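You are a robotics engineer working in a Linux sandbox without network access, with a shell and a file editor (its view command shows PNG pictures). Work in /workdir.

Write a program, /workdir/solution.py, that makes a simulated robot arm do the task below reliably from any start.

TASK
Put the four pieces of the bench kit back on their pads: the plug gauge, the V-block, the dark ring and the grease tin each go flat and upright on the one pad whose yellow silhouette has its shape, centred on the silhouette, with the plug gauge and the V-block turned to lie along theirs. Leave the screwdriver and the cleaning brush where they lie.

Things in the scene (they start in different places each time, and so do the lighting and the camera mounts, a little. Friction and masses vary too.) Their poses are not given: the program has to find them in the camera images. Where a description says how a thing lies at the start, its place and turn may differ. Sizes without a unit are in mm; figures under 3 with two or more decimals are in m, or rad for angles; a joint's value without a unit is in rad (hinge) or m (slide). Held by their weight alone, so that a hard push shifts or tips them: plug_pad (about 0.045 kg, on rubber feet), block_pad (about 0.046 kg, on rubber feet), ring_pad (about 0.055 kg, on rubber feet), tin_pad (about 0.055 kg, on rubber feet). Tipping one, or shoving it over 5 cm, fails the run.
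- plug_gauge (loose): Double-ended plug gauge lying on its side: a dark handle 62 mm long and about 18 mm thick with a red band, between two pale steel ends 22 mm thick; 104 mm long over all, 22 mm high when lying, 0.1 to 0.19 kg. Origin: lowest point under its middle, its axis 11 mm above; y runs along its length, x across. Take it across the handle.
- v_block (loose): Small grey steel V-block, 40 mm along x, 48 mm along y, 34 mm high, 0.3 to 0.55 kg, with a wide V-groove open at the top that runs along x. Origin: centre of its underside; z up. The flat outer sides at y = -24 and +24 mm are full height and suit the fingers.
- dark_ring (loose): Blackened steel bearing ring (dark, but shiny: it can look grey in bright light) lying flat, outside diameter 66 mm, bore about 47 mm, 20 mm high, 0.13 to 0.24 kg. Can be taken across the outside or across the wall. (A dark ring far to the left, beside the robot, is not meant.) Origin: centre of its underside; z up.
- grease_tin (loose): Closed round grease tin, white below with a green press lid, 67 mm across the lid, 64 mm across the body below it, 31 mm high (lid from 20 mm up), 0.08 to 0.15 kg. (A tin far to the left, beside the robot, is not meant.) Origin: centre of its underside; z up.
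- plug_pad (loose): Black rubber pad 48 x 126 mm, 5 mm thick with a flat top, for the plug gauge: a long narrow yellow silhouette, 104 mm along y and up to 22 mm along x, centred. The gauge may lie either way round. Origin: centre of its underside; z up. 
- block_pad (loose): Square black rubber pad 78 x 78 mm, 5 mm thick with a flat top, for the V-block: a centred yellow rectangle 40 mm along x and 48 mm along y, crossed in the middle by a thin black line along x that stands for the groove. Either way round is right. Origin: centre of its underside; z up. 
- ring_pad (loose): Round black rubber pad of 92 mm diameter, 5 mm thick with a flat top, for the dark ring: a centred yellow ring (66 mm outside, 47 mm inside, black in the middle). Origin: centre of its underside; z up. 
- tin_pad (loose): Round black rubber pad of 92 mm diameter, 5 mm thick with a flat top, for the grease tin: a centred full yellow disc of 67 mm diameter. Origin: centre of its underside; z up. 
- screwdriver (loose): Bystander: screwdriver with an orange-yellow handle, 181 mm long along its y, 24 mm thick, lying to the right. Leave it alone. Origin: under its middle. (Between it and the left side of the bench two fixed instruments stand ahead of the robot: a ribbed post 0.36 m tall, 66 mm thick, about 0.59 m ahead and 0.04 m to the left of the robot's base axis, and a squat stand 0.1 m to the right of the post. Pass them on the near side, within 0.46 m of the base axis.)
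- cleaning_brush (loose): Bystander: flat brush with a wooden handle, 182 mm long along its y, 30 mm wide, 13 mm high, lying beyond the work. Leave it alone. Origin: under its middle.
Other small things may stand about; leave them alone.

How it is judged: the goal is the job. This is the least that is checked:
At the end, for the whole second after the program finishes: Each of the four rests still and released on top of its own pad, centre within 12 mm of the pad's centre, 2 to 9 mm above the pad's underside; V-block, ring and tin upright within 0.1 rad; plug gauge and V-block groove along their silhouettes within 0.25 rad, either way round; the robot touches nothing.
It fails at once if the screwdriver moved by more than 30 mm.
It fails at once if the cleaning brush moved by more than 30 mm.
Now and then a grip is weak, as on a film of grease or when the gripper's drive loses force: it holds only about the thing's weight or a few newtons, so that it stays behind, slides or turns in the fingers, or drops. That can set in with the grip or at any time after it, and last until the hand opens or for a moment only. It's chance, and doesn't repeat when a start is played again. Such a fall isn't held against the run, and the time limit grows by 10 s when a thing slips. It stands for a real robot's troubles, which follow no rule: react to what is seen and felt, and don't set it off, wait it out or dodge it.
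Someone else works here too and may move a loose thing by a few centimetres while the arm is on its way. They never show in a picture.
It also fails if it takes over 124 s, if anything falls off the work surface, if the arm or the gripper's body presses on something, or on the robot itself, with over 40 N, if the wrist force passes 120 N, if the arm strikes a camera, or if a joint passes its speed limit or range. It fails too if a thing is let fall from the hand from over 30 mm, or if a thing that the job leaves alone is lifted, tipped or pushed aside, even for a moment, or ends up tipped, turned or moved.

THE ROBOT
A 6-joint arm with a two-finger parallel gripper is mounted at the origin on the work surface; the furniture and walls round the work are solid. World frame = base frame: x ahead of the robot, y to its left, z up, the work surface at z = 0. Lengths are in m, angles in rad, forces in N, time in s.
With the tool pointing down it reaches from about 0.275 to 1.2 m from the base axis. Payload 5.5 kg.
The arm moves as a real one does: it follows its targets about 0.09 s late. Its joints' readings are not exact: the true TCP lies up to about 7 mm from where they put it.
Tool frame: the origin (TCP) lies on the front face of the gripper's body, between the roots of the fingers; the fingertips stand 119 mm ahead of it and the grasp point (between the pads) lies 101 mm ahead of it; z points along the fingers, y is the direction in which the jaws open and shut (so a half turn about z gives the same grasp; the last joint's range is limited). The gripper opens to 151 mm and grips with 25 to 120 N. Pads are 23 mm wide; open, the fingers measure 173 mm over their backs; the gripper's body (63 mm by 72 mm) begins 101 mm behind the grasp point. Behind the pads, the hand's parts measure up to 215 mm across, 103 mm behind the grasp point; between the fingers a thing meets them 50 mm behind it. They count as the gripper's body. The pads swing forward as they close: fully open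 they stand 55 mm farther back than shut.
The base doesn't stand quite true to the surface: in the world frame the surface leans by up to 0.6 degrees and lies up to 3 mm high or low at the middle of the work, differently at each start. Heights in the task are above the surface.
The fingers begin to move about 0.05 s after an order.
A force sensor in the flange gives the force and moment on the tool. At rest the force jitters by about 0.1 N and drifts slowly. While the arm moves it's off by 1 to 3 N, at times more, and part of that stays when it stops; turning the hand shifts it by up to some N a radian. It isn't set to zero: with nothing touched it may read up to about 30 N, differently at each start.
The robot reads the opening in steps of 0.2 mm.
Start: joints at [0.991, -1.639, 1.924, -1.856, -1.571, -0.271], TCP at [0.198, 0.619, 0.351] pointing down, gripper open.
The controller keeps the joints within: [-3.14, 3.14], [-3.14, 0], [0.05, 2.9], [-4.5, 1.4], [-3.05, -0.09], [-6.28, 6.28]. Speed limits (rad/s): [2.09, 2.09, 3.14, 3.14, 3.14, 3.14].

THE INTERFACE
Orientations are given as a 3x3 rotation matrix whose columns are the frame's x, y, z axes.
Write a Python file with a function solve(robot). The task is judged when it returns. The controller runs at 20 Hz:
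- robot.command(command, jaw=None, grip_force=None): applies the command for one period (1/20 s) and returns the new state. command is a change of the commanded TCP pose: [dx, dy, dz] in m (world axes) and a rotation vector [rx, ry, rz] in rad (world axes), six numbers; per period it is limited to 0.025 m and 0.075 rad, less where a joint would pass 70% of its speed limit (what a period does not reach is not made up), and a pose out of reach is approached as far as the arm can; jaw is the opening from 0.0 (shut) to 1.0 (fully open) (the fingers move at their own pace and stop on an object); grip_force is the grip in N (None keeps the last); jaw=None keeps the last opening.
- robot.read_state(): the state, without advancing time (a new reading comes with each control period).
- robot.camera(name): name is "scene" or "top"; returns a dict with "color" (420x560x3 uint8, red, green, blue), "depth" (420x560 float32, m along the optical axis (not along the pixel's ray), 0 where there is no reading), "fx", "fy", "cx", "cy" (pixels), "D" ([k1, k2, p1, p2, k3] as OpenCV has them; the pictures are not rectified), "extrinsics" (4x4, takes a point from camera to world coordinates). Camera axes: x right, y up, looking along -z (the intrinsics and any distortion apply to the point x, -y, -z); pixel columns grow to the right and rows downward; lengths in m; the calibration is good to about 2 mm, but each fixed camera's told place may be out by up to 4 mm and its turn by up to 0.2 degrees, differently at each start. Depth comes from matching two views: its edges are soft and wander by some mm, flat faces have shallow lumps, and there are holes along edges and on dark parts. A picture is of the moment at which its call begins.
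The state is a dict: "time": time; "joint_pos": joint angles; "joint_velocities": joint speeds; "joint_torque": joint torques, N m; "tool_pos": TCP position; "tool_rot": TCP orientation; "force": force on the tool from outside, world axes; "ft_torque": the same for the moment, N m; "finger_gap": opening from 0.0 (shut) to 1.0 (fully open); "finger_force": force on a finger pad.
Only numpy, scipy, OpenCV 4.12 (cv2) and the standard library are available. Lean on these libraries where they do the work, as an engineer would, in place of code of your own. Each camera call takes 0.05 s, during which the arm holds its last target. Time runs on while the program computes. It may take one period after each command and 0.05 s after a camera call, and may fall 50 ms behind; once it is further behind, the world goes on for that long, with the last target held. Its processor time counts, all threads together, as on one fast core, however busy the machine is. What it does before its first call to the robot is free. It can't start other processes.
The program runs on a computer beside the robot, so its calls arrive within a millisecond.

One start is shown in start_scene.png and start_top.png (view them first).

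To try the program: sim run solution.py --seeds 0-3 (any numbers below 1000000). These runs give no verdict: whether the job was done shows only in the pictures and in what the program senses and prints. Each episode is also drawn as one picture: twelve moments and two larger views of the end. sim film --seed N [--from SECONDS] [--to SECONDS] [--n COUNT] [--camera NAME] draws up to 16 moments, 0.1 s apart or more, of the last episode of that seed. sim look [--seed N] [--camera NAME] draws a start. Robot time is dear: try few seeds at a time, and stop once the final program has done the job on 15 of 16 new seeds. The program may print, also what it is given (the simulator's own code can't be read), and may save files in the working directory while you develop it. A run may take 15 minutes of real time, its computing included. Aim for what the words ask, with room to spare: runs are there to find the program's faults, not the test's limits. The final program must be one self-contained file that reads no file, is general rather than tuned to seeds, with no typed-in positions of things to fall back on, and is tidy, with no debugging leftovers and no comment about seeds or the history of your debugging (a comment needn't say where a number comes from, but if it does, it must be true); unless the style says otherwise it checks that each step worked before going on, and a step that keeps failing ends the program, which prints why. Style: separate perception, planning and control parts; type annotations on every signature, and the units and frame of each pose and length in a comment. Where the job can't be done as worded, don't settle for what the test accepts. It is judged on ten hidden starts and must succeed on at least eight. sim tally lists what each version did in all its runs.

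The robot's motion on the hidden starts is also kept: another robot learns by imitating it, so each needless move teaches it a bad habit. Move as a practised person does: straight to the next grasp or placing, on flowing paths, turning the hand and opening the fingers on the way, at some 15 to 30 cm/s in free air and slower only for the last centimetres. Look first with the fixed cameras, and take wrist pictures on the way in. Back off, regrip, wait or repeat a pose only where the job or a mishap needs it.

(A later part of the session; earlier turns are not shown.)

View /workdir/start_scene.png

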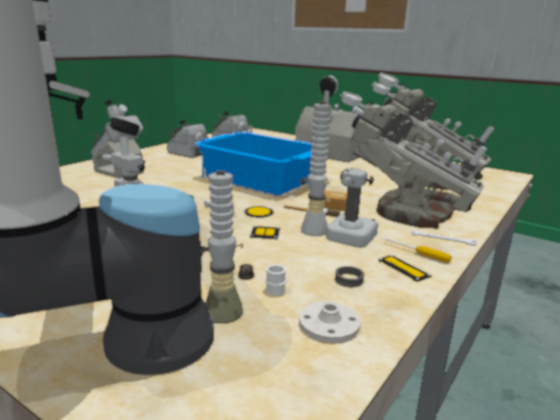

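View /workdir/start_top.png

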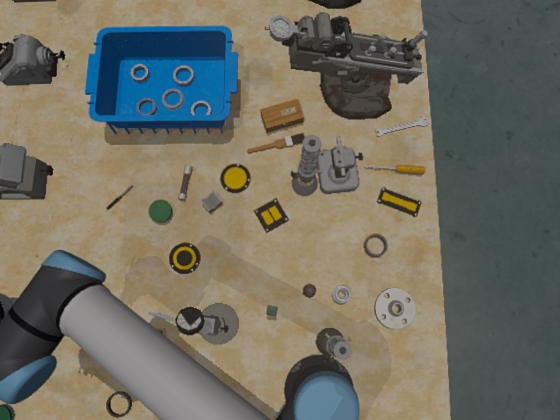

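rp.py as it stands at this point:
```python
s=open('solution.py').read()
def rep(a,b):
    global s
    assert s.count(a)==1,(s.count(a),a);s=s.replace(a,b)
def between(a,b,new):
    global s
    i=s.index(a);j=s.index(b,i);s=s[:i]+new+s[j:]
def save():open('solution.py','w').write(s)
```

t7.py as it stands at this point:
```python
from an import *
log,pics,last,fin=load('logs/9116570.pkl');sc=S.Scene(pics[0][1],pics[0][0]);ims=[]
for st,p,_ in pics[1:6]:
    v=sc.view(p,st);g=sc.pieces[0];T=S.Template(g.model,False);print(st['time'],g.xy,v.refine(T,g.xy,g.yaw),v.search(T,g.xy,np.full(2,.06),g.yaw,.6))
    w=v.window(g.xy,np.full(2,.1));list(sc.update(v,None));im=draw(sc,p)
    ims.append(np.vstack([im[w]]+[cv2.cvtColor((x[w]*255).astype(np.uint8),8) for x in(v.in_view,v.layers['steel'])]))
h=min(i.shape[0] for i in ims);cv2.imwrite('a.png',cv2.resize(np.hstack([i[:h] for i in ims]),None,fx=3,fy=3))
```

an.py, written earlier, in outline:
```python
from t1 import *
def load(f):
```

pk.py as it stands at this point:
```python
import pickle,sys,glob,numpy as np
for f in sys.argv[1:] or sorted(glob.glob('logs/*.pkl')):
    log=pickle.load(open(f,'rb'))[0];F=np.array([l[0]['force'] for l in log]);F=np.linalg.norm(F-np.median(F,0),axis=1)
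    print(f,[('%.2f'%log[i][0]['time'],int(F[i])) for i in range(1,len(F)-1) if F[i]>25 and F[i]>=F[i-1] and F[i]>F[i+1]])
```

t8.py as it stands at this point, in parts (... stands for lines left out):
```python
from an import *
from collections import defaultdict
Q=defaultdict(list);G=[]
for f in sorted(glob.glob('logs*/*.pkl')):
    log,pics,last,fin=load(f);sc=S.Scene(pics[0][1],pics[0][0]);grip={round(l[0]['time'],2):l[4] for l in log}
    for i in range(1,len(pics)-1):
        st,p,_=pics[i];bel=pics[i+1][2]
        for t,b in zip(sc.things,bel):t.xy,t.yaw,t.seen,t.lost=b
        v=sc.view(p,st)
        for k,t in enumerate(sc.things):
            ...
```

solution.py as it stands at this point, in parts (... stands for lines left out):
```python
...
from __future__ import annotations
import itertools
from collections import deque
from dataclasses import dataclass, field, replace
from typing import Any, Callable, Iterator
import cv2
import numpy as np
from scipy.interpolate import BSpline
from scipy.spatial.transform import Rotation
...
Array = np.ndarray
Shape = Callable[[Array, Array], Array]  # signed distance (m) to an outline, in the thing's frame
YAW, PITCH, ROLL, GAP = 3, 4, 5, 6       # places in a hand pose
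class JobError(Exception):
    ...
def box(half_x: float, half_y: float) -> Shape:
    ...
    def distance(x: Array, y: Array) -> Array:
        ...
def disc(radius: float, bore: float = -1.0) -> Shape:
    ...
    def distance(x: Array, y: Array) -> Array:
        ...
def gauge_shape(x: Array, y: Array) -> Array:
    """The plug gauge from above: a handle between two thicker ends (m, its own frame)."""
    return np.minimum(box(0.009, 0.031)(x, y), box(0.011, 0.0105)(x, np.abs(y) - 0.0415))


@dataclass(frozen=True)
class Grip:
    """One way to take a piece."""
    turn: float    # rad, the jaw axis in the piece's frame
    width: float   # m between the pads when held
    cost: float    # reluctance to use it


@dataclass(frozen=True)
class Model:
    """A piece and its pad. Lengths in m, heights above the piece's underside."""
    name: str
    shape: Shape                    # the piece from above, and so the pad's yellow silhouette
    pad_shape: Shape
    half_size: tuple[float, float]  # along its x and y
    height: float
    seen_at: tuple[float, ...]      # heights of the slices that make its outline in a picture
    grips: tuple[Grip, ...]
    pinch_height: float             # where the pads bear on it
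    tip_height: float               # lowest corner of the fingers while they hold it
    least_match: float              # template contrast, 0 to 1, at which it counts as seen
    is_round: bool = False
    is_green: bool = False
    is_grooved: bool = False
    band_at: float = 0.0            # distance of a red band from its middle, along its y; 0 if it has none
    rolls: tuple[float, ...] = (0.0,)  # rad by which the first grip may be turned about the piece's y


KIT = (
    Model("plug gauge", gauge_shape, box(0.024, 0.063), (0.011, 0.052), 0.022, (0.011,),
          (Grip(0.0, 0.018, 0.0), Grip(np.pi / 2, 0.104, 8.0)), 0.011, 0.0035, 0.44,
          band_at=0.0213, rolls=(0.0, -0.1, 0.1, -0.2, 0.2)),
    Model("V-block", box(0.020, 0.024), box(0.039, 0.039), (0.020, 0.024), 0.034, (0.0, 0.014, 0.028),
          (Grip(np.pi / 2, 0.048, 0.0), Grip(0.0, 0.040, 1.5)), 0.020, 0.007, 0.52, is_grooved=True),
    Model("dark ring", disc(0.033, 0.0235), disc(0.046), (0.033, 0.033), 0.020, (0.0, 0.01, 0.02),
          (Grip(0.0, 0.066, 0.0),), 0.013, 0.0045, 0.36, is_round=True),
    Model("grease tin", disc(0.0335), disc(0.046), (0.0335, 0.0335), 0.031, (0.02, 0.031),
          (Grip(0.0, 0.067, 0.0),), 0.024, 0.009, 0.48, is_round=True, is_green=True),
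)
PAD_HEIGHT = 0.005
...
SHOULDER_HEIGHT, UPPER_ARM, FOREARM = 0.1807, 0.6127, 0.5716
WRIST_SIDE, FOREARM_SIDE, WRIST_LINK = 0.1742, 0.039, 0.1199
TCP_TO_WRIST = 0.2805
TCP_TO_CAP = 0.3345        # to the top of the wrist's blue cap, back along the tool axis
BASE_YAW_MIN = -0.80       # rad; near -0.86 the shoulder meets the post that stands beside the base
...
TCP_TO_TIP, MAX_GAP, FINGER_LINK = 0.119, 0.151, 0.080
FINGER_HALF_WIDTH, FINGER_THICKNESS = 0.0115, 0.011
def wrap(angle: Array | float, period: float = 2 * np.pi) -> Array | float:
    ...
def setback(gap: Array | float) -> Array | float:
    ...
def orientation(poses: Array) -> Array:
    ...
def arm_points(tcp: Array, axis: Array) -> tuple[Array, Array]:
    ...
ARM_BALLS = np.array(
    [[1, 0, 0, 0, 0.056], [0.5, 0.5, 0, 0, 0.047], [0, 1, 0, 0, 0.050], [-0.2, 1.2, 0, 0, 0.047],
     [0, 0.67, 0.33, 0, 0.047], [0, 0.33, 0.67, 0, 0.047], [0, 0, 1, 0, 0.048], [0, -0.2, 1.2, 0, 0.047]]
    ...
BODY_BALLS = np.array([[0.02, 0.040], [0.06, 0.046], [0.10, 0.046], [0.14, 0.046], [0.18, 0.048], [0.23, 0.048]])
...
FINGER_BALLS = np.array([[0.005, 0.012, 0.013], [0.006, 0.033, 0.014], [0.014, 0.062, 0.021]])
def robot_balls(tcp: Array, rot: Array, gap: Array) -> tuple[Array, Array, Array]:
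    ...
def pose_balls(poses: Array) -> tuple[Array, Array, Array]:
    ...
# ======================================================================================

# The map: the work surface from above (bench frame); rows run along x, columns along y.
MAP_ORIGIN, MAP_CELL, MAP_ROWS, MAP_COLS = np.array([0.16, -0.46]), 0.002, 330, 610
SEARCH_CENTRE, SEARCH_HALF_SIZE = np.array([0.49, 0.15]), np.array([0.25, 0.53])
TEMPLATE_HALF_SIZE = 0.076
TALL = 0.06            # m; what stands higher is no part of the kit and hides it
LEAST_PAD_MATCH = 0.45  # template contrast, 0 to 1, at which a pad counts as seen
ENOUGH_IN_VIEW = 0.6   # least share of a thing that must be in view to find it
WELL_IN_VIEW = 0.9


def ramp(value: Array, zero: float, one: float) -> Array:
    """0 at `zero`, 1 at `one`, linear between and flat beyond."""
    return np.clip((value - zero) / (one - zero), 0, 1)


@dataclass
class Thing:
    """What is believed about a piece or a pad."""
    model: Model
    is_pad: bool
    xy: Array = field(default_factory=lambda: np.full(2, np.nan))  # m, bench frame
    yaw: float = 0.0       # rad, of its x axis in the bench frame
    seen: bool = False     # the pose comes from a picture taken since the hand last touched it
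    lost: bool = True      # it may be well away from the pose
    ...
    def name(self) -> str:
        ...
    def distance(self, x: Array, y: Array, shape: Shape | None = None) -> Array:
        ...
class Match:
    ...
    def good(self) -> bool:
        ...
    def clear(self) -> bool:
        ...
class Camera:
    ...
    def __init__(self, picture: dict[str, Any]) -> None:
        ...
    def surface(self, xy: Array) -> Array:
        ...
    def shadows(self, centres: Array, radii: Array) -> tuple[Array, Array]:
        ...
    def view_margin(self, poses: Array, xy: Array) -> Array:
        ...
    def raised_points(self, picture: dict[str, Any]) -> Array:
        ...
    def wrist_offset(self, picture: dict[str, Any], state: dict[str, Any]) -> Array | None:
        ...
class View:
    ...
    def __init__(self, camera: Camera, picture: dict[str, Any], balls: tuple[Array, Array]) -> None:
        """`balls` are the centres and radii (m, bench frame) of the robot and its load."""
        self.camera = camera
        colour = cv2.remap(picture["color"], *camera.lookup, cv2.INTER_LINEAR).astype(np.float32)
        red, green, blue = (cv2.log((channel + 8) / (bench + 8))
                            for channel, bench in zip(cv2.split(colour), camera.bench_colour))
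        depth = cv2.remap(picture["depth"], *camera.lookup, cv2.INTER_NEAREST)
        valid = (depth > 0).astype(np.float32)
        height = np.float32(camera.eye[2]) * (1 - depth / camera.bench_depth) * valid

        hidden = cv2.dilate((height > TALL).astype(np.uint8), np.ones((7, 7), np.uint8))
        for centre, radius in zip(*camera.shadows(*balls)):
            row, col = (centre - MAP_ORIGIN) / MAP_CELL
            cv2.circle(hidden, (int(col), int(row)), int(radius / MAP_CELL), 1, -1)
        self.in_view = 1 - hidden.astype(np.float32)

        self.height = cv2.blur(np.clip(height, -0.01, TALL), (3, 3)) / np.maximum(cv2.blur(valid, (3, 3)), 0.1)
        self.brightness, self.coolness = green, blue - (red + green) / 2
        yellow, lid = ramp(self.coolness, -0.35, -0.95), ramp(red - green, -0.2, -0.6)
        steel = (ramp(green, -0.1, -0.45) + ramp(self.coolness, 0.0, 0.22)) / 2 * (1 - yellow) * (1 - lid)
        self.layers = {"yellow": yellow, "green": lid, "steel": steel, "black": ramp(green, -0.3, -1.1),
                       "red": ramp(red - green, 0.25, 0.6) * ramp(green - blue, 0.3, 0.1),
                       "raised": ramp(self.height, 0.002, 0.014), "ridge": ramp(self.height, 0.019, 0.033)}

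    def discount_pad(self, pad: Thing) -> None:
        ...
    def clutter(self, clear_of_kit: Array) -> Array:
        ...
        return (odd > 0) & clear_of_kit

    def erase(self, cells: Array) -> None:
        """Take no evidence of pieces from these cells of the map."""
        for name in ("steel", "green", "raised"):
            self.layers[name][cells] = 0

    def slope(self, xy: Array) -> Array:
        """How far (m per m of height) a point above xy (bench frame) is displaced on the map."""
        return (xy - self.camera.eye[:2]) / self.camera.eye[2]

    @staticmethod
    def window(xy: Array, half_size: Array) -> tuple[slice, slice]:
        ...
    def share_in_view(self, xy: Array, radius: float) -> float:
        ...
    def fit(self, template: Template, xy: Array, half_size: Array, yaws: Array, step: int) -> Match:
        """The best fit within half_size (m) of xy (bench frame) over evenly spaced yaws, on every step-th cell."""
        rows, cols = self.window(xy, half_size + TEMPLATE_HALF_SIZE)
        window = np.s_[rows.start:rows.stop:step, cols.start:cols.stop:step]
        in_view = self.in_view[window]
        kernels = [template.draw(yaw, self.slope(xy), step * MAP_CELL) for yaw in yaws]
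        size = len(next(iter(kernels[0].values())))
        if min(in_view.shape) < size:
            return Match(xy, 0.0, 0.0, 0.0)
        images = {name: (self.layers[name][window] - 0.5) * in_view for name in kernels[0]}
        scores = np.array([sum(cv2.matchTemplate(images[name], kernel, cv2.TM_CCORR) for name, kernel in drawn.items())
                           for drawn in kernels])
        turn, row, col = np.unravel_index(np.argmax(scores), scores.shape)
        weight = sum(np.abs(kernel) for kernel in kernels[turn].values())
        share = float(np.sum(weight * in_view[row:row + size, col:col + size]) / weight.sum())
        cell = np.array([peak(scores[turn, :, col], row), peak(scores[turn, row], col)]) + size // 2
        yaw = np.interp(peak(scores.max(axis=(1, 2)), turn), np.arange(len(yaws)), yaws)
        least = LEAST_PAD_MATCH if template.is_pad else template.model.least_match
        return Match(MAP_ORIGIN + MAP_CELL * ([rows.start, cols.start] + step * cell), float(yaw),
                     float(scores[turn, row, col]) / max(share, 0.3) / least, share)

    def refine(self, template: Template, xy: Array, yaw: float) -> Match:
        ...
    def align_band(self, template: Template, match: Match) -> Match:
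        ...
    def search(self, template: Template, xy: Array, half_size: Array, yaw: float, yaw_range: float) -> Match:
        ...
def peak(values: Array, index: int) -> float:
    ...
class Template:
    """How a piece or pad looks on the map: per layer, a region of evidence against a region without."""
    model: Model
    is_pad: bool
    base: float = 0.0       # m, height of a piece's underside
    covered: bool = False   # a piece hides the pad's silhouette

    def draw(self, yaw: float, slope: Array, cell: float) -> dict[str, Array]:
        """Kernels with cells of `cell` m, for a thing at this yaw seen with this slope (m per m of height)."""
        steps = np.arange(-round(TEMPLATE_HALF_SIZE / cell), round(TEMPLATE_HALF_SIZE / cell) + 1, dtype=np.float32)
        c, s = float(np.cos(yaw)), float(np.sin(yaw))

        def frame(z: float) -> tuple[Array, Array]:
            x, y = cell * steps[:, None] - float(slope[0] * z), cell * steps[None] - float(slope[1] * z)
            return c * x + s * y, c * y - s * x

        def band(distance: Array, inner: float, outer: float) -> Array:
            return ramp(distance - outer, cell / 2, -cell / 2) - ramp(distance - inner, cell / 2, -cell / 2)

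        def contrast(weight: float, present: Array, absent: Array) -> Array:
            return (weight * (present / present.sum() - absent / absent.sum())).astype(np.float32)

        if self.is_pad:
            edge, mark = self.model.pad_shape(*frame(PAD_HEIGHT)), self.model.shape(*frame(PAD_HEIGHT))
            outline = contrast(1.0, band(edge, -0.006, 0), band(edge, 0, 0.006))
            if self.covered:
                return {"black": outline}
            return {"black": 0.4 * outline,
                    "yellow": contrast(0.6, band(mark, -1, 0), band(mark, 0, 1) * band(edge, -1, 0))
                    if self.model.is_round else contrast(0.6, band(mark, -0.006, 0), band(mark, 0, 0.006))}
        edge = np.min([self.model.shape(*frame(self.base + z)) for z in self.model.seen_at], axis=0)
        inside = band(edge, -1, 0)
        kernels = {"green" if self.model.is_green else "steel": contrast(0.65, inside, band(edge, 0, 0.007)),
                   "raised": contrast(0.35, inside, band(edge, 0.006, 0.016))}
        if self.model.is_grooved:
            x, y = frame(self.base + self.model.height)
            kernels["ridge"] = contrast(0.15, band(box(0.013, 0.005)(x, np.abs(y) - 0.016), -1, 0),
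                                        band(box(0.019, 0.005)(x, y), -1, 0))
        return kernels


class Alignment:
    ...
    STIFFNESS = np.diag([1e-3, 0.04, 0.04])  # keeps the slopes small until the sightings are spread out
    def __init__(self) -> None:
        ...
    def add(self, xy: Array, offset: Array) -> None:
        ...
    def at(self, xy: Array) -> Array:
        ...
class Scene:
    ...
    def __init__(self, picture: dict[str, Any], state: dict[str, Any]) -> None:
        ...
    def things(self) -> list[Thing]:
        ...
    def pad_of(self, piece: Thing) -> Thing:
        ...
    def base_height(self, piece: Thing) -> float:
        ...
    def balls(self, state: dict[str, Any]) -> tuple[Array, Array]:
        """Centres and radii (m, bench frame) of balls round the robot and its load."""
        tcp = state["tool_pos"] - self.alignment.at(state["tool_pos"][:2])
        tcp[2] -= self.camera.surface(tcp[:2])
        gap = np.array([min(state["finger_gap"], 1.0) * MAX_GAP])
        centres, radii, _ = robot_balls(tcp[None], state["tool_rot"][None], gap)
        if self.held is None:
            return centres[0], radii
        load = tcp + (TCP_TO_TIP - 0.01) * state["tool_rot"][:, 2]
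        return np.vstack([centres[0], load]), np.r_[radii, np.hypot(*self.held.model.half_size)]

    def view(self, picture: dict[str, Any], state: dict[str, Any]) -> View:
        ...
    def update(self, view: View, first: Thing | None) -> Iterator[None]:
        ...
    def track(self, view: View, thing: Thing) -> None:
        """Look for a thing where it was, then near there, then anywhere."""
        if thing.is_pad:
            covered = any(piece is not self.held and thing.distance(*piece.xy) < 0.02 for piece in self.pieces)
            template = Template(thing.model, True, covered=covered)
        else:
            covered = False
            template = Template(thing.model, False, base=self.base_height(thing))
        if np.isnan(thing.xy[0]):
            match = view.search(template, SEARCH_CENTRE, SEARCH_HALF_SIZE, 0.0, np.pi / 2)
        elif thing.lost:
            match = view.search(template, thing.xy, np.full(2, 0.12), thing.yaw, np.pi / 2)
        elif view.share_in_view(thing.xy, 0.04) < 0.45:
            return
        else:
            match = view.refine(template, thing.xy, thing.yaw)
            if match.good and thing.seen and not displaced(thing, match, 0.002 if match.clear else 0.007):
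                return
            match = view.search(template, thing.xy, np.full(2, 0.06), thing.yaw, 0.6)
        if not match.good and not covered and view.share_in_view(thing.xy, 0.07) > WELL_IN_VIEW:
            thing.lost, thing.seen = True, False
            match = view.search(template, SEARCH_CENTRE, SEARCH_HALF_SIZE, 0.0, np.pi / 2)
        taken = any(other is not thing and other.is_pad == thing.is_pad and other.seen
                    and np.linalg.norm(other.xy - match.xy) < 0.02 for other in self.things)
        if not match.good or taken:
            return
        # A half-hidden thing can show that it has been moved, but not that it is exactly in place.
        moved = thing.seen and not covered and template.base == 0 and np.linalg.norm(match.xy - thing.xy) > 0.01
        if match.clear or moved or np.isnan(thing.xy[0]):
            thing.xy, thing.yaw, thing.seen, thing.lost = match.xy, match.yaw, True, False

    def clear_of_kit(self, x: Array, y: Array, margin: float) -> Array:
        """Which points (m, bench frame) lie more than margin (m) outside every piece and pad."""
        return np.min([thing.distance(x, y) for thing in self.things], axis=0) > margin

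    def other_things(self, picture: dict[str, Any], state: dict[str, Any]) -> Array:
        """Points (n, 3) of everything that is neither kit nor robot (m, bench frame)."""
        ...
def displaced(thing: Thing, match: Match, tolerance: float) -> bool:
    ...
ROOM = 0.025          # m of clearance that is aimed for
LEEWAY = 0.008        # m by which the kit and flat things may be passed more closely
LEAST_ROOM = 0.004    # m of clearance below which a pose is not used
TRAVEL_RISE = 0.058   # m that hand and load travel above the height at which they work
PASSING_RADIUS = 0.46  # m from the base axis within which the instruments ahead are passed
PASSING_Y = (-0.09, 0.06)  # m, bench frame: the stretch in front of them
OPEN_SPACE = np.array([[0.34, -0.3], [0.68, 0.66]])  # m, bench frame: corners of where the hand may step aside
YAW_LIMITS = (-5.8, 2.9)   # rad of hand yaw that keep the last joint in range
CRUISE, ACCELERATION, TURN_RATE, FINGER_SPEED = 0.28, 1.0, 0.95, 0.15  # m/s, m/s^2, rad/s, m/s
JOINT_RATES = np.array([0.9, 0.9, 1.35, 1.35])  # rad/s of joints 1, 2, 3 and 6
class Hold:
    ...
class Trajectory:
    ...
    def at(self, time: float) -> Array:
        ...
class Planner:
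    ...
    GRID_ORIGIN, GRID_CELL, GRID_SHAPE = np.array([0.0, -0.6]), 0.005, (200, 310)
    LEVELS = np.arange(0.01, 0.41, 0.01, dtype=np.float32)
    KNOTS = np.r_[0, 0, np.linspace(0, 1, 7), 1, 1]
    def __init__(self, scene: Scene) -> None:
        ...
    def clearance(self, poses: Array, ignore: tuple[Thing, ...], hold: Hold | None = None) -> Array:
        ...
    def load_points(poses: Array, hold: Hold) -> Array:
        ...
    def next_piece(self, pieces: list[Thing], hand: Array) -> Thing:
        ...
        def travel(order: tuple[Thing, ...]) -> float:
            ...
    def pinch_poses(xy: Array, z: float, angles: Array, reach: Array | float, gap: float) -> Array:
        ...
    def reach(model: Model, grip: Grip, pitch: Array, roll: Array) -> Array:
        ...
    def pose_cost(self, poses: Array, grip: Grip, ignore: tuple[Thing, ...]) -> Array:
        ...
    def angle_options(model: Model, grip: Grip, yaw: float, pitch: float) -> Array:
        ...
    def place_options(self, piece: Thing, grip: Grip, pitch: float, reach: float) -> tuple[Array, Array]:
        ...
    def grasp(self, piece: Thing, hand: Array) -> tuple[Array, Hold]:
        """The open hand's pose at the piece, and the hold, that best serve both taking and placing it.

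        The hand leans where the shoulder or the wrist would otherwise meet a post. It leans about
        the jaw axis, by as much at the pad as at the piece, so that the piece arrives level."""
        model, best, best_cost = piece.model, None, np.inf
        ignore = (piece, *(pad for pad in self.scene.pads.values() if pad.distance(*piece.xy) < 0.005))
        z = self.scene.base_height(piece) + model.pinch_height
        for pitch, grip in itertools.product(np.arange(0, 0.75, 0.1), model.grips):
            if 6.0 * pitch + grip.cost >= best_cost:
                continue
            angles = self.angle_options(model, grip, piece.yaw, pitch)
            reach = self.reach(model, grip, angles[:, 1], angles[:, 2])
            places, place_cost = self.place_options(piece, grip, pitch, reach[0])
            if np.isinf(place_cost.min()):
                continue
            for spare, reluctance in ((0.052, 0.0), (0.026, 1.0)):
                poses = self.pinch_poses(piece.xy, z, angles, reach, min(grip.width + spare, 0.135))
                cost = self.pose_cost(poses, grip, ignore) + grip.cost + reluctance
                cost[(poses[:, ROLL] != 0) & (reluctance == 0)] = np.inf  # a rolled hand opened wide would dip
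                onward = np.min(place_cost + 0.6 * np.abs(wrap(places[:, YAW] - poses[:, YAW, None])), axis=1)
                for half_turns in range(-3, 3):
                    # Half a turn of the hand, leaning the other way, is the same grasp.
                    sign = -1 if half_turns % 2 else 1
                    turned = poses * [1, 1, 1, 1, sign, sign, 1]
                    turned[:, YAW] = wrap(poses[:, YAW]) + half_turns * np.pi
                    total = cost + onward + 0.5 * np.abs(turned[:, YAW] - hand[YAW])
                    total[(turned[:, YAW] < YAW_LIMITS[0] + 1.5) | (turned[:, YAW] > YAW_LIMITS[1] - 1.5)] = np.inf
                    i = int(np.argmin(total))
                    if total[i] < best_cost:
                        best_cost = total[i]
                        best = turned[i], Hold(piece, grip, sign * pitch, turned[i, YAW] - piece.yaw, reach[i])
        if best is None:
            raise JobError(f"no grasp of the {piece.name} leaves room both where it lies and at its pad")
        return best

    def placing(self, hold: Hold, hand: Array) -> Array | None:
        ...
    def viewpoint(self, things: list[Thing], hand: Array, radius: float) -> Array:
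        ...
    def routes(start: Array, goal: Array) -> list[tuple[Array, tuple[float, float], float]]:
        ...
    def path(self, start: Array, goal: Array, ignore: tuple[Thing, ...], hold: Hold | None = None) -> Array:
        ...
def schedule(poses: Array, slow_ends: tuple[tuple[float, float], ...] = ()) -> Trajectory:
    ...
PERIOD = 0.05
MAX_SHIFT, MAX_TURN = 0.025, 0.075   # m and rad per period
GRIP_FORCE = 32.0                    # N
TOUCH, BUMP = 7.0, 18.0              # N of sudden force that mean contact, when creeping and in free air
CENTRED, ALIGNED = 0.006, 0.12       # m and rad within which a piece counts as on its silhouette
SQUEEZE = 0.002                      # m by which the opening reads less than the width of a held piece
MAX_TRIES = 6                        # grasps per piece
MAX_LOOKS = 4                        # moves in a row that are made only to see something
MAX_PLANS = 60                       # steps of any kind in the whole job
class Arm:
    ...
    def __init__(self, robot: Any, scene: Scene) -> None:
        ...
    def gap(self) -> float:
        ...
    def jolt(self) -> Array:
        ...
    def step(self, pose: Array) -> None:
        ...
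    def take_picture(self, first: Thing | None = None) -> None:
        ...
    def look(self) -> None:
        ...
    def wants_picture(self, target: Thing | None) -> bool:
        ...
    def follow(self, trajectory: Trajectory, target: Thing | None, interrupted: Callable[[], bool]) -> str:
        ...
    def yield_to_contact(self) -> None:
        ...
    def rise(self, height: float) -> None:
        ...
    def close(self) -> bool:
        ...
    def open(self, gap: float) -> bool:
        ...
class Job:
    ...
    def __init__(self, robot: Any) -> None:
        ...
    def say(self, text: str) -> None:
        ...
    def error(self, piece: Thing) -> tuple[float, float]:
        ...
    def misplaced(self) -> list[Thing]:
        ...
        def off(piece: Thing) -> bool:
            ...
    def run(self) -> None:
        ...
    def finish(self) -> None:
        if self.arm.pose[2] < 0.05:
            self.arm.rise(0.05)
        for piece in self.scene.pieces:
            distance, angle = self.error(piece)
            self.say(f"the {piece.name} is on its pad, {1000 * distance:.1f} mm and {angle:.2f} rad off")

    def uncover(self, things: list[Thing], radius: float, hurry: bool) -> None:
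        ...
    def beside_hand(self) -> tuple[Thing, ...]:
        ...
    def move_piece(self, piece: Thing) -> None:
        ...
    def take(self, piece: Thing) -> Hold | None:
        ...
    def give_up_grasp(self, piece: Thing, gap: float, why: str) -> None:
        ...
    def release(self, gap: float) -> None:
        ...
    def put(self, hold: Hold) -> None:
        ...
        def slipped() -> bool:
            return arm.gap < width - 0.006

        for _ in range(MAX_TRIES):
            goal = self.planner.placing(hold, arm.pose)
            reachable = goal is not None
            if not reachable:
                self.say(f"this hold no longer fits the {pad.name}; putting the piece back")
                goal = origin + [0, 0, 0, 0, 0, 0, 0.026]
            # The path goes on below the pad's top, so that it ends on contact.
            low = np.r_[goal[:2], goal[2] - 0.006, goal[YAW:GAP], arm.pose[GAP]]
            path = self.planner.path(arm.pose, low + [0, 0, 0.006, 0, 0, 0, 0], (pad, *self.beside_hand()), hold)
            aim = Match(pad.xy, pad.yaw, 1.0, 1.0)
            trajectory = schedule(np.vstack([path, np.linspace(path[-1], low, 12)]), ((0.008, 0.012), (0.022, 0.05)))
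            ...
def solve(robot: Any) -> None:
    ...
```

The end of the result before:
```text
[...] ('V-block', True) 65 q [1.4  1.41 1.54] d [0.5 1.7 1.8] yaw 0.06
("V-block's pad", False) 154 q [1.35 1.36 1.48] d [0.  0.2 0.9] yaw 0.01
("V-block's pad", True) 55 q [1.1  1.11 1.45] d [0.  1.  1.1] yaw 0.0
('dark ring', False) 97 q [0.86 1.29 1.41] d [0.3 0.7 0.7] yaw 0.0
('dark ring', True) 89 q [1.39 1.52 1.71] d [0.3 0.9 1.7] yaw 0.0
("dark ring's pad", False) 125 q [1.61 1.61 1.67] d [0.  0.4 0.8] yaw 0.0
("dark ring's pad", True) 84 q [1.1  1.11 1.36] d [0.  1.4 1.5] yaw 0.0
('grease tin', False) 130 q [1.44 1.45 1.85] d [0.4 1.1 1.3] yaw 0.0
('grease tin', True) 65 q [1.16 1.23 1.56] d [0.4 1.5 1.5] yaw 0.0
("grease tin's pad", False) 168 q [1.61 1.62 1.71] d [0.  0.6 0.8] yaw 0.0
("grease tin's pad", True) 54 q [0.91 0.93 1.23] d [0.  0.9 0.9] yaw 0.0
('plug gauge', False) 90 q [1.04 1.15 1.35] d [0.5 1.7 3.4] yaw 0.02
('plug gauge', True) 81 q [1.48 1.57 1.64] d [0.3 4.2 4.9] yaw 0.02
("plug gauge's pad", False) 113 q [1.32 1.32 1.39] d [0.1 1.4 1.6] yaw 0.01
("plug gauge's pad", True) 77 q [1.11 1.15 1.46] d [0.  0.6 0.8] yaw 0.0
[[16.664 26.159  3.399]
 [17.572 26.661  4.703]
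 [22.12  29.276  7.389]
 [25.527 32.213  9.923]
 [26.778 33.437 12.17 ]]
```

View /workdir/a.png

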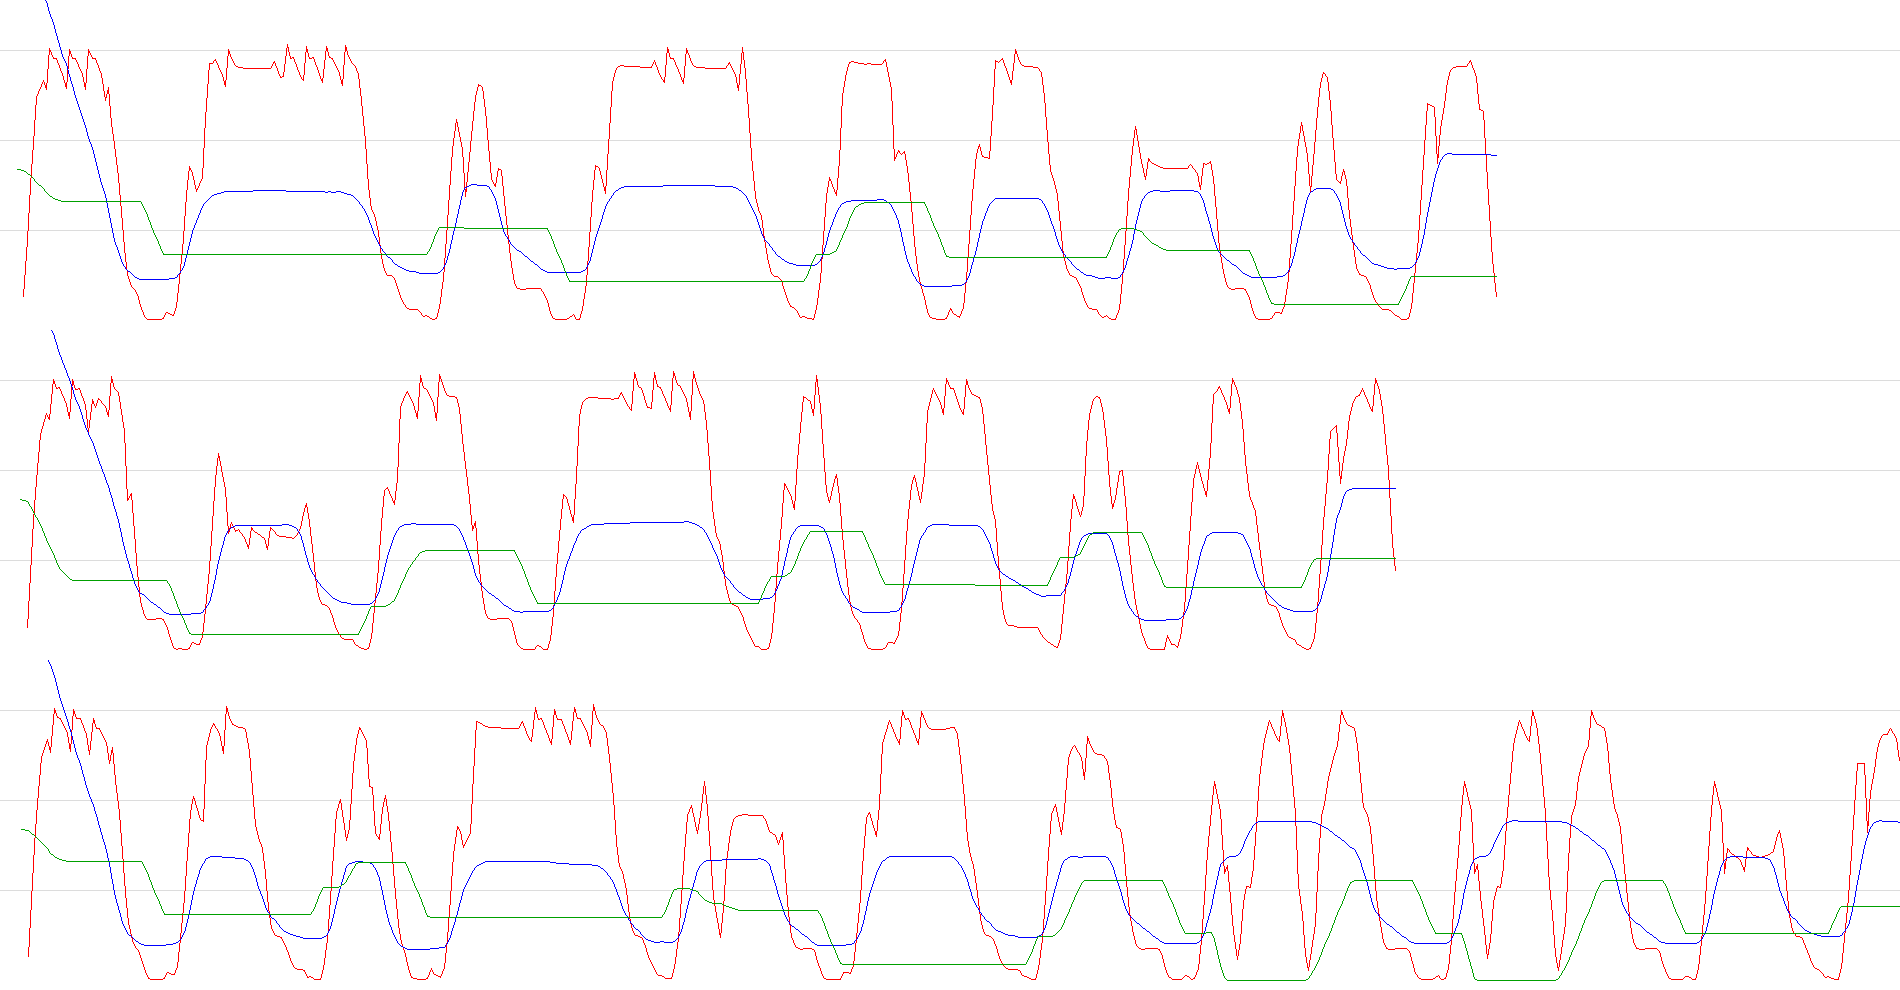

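```bash
cd /workdir; cat > p7.py <<'E'
from rp import *
rep("0.0045, 0.36","0.0045, 0.33");rep("0.009, 0.48","0.009, 0.42")
rep("LEAST_PAD_MATCH = 0.45  # template contrast, 0 to 1, at which a pad counts as seen\n","")
rep("        least = LEAST_PAD_MATCH if template.is_pad else template.model.least_match\n","")
rep("/ max(share, 0.3) / least, share)","/ max(share, 0.3) / template.least_match, share)")
rep("""    def draw(self, yaw""",'''    @property
    def least_match(self) -> float:
        """The contrast, 0 to 1, at which the thing counts as seen."""
        if self.is_pad:
            return 0.3 if self.covered else 0.45
        return self.model.least_match

    def draw(self, yaw''')
rep("""        return kernels
""","""        if self.model.band_at:
            x, y = frame(self.base + 0.016)
            kernels["red"] = contrast(0.3, band(box(0.007, 0.003)(x, np.abs(y) - self.model.band_at), -1, 0),
                                      band(edge, 0, 0.007))
        return kernels
""")
rep("""        if not match.good and not covered and view""","""        if match.quality < GONE and not covered and view""")
rep("""        if match.quality < GONE and not covered and view.share_in_view(thing.xy, 0.07) > WELL_IN_VIEW:""",
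"""        gone = match.quality < (1 if thing.lost else GONE)
        if gone and not covered and view.share_in_view(thing.xy, 0.07) > WELL_IN_VIEW:""")
rep("WELL_IN_VIEW = 0.9\n","WELL_IN_VIEW = 0.9\nGONE = 0.75            # match quality below which a thing is no longer where it was\n")
between("        # A half-hidden thing can","    def clear_of_kit",'''        if not match.clear and not np.isnan(thing.xy[0]):
            # A half-hidden thing can show that it has been moved, but not that it is exactly in place.
            if not thing.seen or covered or template.base > 0:
                return
            if view.fit(template, thing.xy, np.full(2, 0.002), np.array([thing.yaw]), 1).quality > 0.6 * match.quality:
                return
        thing.xy, thing.yaw, thing.seen, thing.lost = match.xy, match.yaw, True, False
        if thing.model.is_grooved and not thing.is_pad and match.clear:
            thing.upright = view.shows_groove(thing, template.base)

''')
rep("    lost: bool = True ","    upright: bool = True   # no picture has shown it toppled\n    lost: bool = True ")
rep("    def slope(self",'''    def shows_groove(self, piece: Thing, base: float) -> bool:
        """Whether the top of a grooved piece, lying on something `base` m high, is lowest along its middle."""
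        window = self.window(piece.xy, np.full(2, 0.05))
        lean = self.slope(piece.xy) * (base + 0.028)
        x, y, height = self.camera.map_x[window] - lean[0], self.camera.map_y[window] - lean[1], self.height[window]
        middle = piece.distance(x, y, box(0.012, 0.005)) < 0
        flanks = (piece.distance(x, y, box(0.012, 0.02)) < 0) & (piece.distance(x, y, box(1.0, 0.012)) > 0)
        return bool(height[middle].mean() + 0.002 < height[flanks].mean() < base + piece.model.height + 0.003)

    def slope(self''')
rep("""        for piece in self.scene.pieces:
            distance, angle = self.error(piece)
            self.say""","""        for piece in self.scene.pieces:
            if not piece.upright:
                raise JobError(f"the {piece.name} is on its pad but seems to have toppled, and I cannot right it")
            distance, angle = self.error(piece)
            self.say""")
rep("""        hidden = cv2.dilate((height > TALL).astype(np.uint8), np.ones((7, 7), np.uint8))
""","""        hidden = cv2.dilate((height > TALL).astype(np.uint8), cv2.getStructuringElement(cv2.MORPH_ELLIPSE, (11, 11)))
""")
rep("""        if self.held is None:
            return centres[0], radii
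""","""        radii[-len(ARM_BALLS):] *= 0.6  # depth shows the arm's outline better than the balls do
        if self.held is None:
            return centres[0], radii
""")
rep("return arm.gap < width - 0.006",'return arm.gap < width - 0.006 and arm.state["finger_force"] < 0.3 * GRIP_FORCE')
rep("((0.008, 0.012), (0.022, 0.05))","((0.0085, 0.01), (0.022, 0.05))")
save()
E
python3 p7.py; python3 t1.py; python3 t7.py; python3 t8.py | head -16; cat > t9.py <<'E'
from an import *
for f in sorted(glob.glob('logs*/*.pkl')):
    log,pics,last,fin=load(f);sc=S.Scene(pics[0][1],pics[0][0]);r=[]
    for i in range(1,len(pics)-1):
        st,p,_=pics[i]
        for t,b in zip(sc.things,pics[i+1][2]):t.xy,t.yaw,t.seen,t.lost=b
        g,pad=sc.pieces[0],sc.things[0]
        if g.seen and sc.base_height(g):
            v=sc.view(p,st);v.discount_pad(pad);m=v.refine(S.Template(g.model,False,.005),g.xy,g.yaw)
            if m.clear:r.append('%.0f:%.1f'%(st['time'],(m.xy-pad.xy)@[np.cos(pad.yaw),np.sin(pad.yaw)]*1000))
    print(r[::2])
E
python3 t9.py
```

```text
[0.231 0.026 0.006 0.037] [1.36 1.43 1.68 1.68 1.56 1.53 1.67 2.21] [0.77 0.53 1.27 1.22 0.   0.57 0.83 0.  ] 1.18 1.13
[0.21  0.021 0.005 0.04 ] [1.46 1.49 1.69 1.73 1.61 1.44 1.84 2.15] [0.74 0.55 1.32 1.22 0.   0.64 0.7  0.65] 1.12 1.04
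[0.196 0.02  0.006 0.039] [1.39 1.54 1.71 1.73 1.61 1.57 1.69 2.17] [0.79 0.51 1.31 1.2  0.   0.64 0.84 0.57] 1.15 1.11
[0.184 0.019 0.005 0.036] [1.38 1.52 1.66 1.68 1.58 1.54 1.75 2.19] [0.69 0.57 1.27 1.19 0.   0.52 0.81 0.65] 1.13 1.13
[0.197 0.02  0.006 0.039] [1.35 1.39 1.64 1.68 1.54 1.51 1.75 2.07] [0.78 0.55 1.28 1.2  0.   0.54 0.8  0.59] 1.15 0.98
[0.18  0.019 0.006 0.036] [1.39 1.51 1.68 1.75 1.53 1.53 1.56 2.17] [0.75 0.54 1.33 1.21 0.   0.6  0.89 0.65] 1.23 1.11
[0.19  0.019 0.005 0.035] [1.64 1.53 1.74 1.67 1.51 1.47 1.56 1.82] [0.8  0.55 1.21 1.19 1.21 0.62 0.89 0.59] 1.01 1.04
[0.187 0.019 0.005 0.038] [1.36 1.45 1.68 1.76 1.66 1.74 1.72 2.03] [0.73 0.52 1.33 1.2  0.   0.63 0.   0.65] 1.18 1.2
[0.187 0.02  0.006 0.036] [1.49 1.51 1.65 1.71 1.46 1.56 1.4  1.68] [0.81 0.5  1.26 1.13 0.98 0.6  1.08 0.  ] 1.0 1.05
[0.186 0.02  0.006 0.036] [1.46 1.55 1.73 1.75 1.44 1.51 1.52 2.15] [0.81 0.54 1.33 1.25 1.09 0.   0.76 0.61] 1.16 0.97
[0.185 0.019 0.005 0.035] [1.42 1.41 1.64 1.77 1.65 1.59 1.52 2.15] [0.73 0.55 1.34 1.1  0.   0.64 0.84 0.66] 1.14 1.08
[0.177 0.019 0.005 0.037] [1.48 1.52 1.71 1.69 1.47 1.45 1.51 2.15] [0.74 0.51 1.27 1.23 0.   0.58 0.66 0.59] 1.17 1.02
[0.183 0.019 0.006 0.036] [1.36 1.38 1.65 1.64 1.73 1.59 1.8  2.14] [0.78 0.54 1.24 1.19 1.04 0.   0.78 0.63] 1.17 1.13
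[0.183 0.02  0.005 0.037] [1.49 1.51 1.66 1.69 1.48 1.63 1.64 2.18] [0.74 0.55 1.27 1.19 0.   0.53 0.89 0.  ] 1.22 1.07
[0.183 0.02  0.007 0.038] [1.51 1.47 1.73 1.74 1.3  1.51 1.41 1.82] [0.83 0.5  1.29 1.16 0.   0.   1.02 0.  ] 0.97 1.01
[0.192 0.022 0.006 0.038] [1.55 1.5  1.64 1.65 1.42 1.36 1.44 1.56] [0.83 0.51 1.19 1.1  0.   0.   0.97 0.64] 0.93 0.99
0.325 [0.412 0.462] Match(xy=array([0.413, 0.462]), yaw=-0.2374481056120737, quality=1.4295026659965515, in_view=1.0) Match(xy=array([0.413, 0.462]), yaw=-0.2385449799385411, quality=1.4313508163798938, in_view=1.0)
0.625 [0.412 0.462] Match(xy=array([0.413, 0.462]), yaw=-0.23468008140591218, quality=1.4174646951935508, in_view=1.0) Match(xy=array([0.413, 0.462]), yaw=-0.23538277680543485, quality=1.4182750474322925, in_view=1.0)
0.925 [0.412 0.462] Match(xy=array([0.413, 0.462]), yaw=-0.23848319868115023, quality=1.2880765667193126, in_view=0.8431287407875061) Match(xy=array([0.413, 0.462]), yaw=-0.2391524721172196, quality=1.2858364778768059, in_view=0.8453919291496277)
1.275 [0.412 0.462] Match(xy=array([0.425, 0.449]), yaw=-0.07149093071487977, quality=0.024970809604521055, in_view=0.0030074662063270807) Match(xy=array([0.478, 0.433]), yaw=-0.6061370886352403, quality=1.23135689767266, in_view=0.41348201036453247)
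1.575 [0.412 0.462] Match(xy=array([0.426, 0.476]), yaw=-0.3914909307148798, quality=0.04642347410095461, in_view=0.004895782098174095) Match(xy=array([0.464, 0.508]), yaw=0.5285090692851204, quality=1.12941251559691, in_view=0.17181430757045746)
('V-block', False) 115 q [1.35 1.37 1.47] d [0.6 1.4 1.6] yaw 0.05
('V-block', True) 65 q [1.4  1.41 1.54] d [0.6 1.8 2.1] yaw 0.07
("V-block's pad", False) 156 q [1.35 1.36 1.48] d [0.  0.3 0.9] yaw 0.01
("V-block's pad", True) 54 q [1.66 1.66 2.17] d [0.  1.  1.1] yaw 0.0
('dark ring', False) 98 q [0.94 1.4  1.54] d [0.3 0.7 0.7] yaw 0.0
('dark ring', True) 89 q [1.52 1.66 1.87] d [0.3 0.9 1.7] yaw 0.0
("dark ring's pad", False) 125 q [1.61 1.61 1.67] d [0.  0.4 0.8] yaw 0.0
("dark ring's pad", True) 85 q [1.65 1.66 2.04] d [0.  1.5 1.6] yaw 0.0
('grease tin', False) 131 q [1.64 1.66 2.11] d [0.4 1.  1.3] yaw 0.0
('grease tin', True) 65 q [1.33 1.4  1.78] d [0.4 1.5 1.5] yaw 0.0
("grease tin's pad", False) 170 q [1.61 1.62 1.71] d [0.  0.6 0.8] yaw 0.0
("grease tin's pad", True) 55 q [1.37 1.39 1.84] d [0.  0.6 0.9] yaw 0.0
('plug gauge', False) 91 q [1.07 1.26 1.51] d [0.5 1.7 3.4] yaw 0.02
('plug gauge', True) 78 q [1.67 1.72 1.83] d [0.3 4.2 4.2] yaw 0.02
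("plug gauge's pad", False) 113 q [1.32 1.32 1.39] d [0.1 1.4 1.5] yaw 0.01
("plug gauge's pad", True) 77 q [1.66 1.73 2.18] d [0.  0.6 0.7] yaw 0.0
[]
['20:0.8', '23:0.6']
['9:2.2', '26:-0.0', '28:-0.1']
['7:-1.1', '10:-0.8', '10:-0.9', '12:-0.8', '14:-0.9', '15:-0.9', '18:-1.1', '21:-0.9']
['9:1.4', '10:1.9', '12:1.9', '12:1.6', '13:1.8', '17:1.7', '19:1.6', '21:1.8']
['19:0.0', '20:-0.0', '20:-0.1', '23:-0.0', '24:-0.0', '26:0.1']
['22:-1.0']
['20:3.9', '22:4.0', '22:3.8']
['14:0.1', '16:-0.1', '19:-0.1']
['19:2.5', '23:2.6']
['10:-0.3', '12:-0.7', '14:-0.2', '15:-0.3', '17:-0.5', '18:-0.3', '20:-0.3']
```

```bash
cd /workdir; mv logs logs2; cat solution.py > fa.py; cat >> fa.py <<'E'
_init=Job.__init__;_track=Scene.track;_stale=set()
def _i(s,r):
    _init(s,r);sc=s.scene;g=sc.pieces[0]
    for t,d in((g,.026*np.array([np.cos(g.yaw),np.sin(g.yaw)])),(sc.pieces[2],np.array([.028,-.012])),(sc.things[1],np.array([-.015,.02])),(sc.pieces[3],np.array([-.01,.025]))):
        t.xy=t.xy+d;_stale.add(t.name)
def _tk(s,v,t):
    if not t.seen:_stale.discard(t.name)
    if t.name not in _stale:_track(s,v,t)
Job.__init__=_i;Scene.track=_tk
E
cat wrap.py >> fa.py
sed 's/rolls=(0.0, -0.1, 0.1, -0.2, 0.2)/rolls=(-0.2, 0.2)/; s/np.arange(0, 0.75, 0.1), model.grips/np.arange(0.5, 0.75, 0.1), model.grips/' solution.py | cat - wrap.py > fb.py
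sed 's/Grip(0.0, 0.018, 0.0), Grip(np.pi \/ 2, 0.104, 8.0)/Grip(0.0, 0.018, 9.0), Grip(np.pi \/ 2, 0.104, 0.0)/; s/np.arange(0, 0.75, 0.1), model.grips/np.arange(0.3, 0.75, 0.1), model.grips/' solution.py | cat - wrap.py > fc.py
(sim run fa.py --seeds 14-15; sim run fb.py --seeds 16; sim run fc.py --seeds 17) | grep -v drawn; python3 an.py | tail -5; python3 pk.py
```

View /workdir/a.png

```text
seed 14: ran (36.85 s, 0.35 s of it while the program computed)
  peaks (forces smoothed over 0.04 s; joint_speed as a share of its limit): {'wrist_N': 51.19, 'joint_speed': 0.53}
  printed:
      3.1 s: no grip on the grease tin: the fingers closed to 57 mm
      9.4 s: set the V-block down
     14.0 s: set the grease tin down
     15.9 s: no grip on the dark ring: the fingers closed to 46 mm
     22.0 s: set the dark ring down
     29.5 s: set the plug gauge down
     34.4 s: set the V-block down
     35.5 s: the plug gauge is on its pad, 0.3 mm and 0.02 rad off
     35.5 s: the V-block is on its pad, 2.3 mm and 0.02 rad off
     35.5 s: the dark ring is on its pad, 3.3 mm and 0.00 rad off
     35.5 s: the grease tin is on its pad, 3.4 mm and 0.00 rad off
    offset [[5.9, -4.7, -0.1], [-1.1, -3.0, 2.7], [1.3, 9.2, 0.2]] pics 40
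    logs/9508241.pkl
seed 15: ran (33.33 s, 0.28 s of it while the program computed)
  peaks (forces smoothed over 0.04 s; joint_speed as a share of its limit): {'wrist_N': 88.56, 'joint_speed': 0.47}
  printed:
      6.2 s: set the plug gauge down
     11.5 s: set the V-block down
     13.4 s: no grip on the grease tin: the closing fingers came down on something
     16.5 s: no grip on the dark ring: the closing fingers came down on something
     22.8 s: set the dark ring down
     26.8 s: set the grease tin down
     30.3 s: set the V-block down
     31.9 s: the plug gauge is on its pad, 1.7 mm and 0.01 rad off
     31.9 s: the V-block is on its pad, 4.9 mm and 0.01 rad off
     31.9 s: the dark ring is on its pad, 1.4 mm and 0.00 rad off
     31.9 s: the grease tin is on its pad, 1.4 mm and 0.00 rad off
    offset [[5.1, -1.0, -0.8], [4.3, 10.4, 0.1], [-0.4, 11.4, -0.6]] pics 37
    logs/9540473.pkl
2 run
seed 16: ran (30.22 s, 0.27 s of it while the program computed)
  peaks (forces smoothed over 0.04 s; joint_speed as a share of its limit): {'wrist_N': 24.66, 'joint_speed': 0.52}; upsets: ['plug_gauge was moved 20 mm at 3.7 s']
  printed:
      5.3 s: set the grease tin down
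      9.7 s: set the plug gauge down
     15.3 s: set the V-block down
     18.9 s: set the grease tin down
     23.3 s: set the dark ring down
     27.5 s: set the V-block down
     28.8 s: the plug gauge is on its pad, 4.3 mm and 0.00 rad off
     28.8 s: the V-block is on its pad, 0.3 mm and 0.02 rad off
     28.8 s: the dark ring is on its pad, 1.9 mm and 0.00 rad off
     28.8 s: the grease tin is on its pad, 1.3 mm and 0.00 rad off
    offset [[5.3, 3.2, 1.6], [-4.0, 5.9, -0.7], [-1.5, 1.8, 0.2]] pics 42
    logs/9621932.pkl
1 run
seed 17: ran (24.51 s, 0.21 s of it while the program computed)
  peaks (forces smoothed over 0.04 s; joint_speed as a share of its limit): {'wrist_N': 20.66, 'joint_speed': 0.51}
  printed:
      6.0 s: set the plug gauge down
     11.3 s: set the grease tin down
     15.9 s: set the dark ring down
     22.1 s: set the V-block down
     23.2 s: the plug gauge is on its pad, 3.5 mm and 0.03 rad off
     23.2 s: the V-block is on its pad, 1.6 mm and 0.01 rad off
     23.2 s: the dark ring is on its pad, 1.7 mm and 0.00 rad off
     23.2 s: the grease tin is on its pad, 3.9 mm and 0.00 rad off
    offset [[6.8, -0.6, 0.8], [-0.9, -4.2, 3.4], [0.9, 8.3, -0.9]] pics 34
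    logs/9680662.pkl
1 run
rms 2.2706948574074475
[0] [-1.617] 2.084057900688812
[0, 1] [-1.616  0.509] 2.047930661945579
[0, 1, 2] [-1.449  0.561 -0.42 ] 2.047990094917227
[0, 1, 2, 3, 4] [ 1.947  1.994 -4.763 -2.271 -1.187] 1.988679172572531
logs/9508241.pkl [('2.98', 28), ('13.83', 65), ('19.75', 26), ('21.85', 38), ('29.35', 32)]
logs/9540473.pkl [('6.08', 25), ('11.32', 42), ('13.43', 75), ('16.52', 90), ('22.68', 35), ('24.62', 26), ('26.62', 39), ('30.18', 44)]
logs/9621932.pkl [('5.16', 28), ('27.36', 27)]
logs/9680662.pkl [('21.91', 25)]
```

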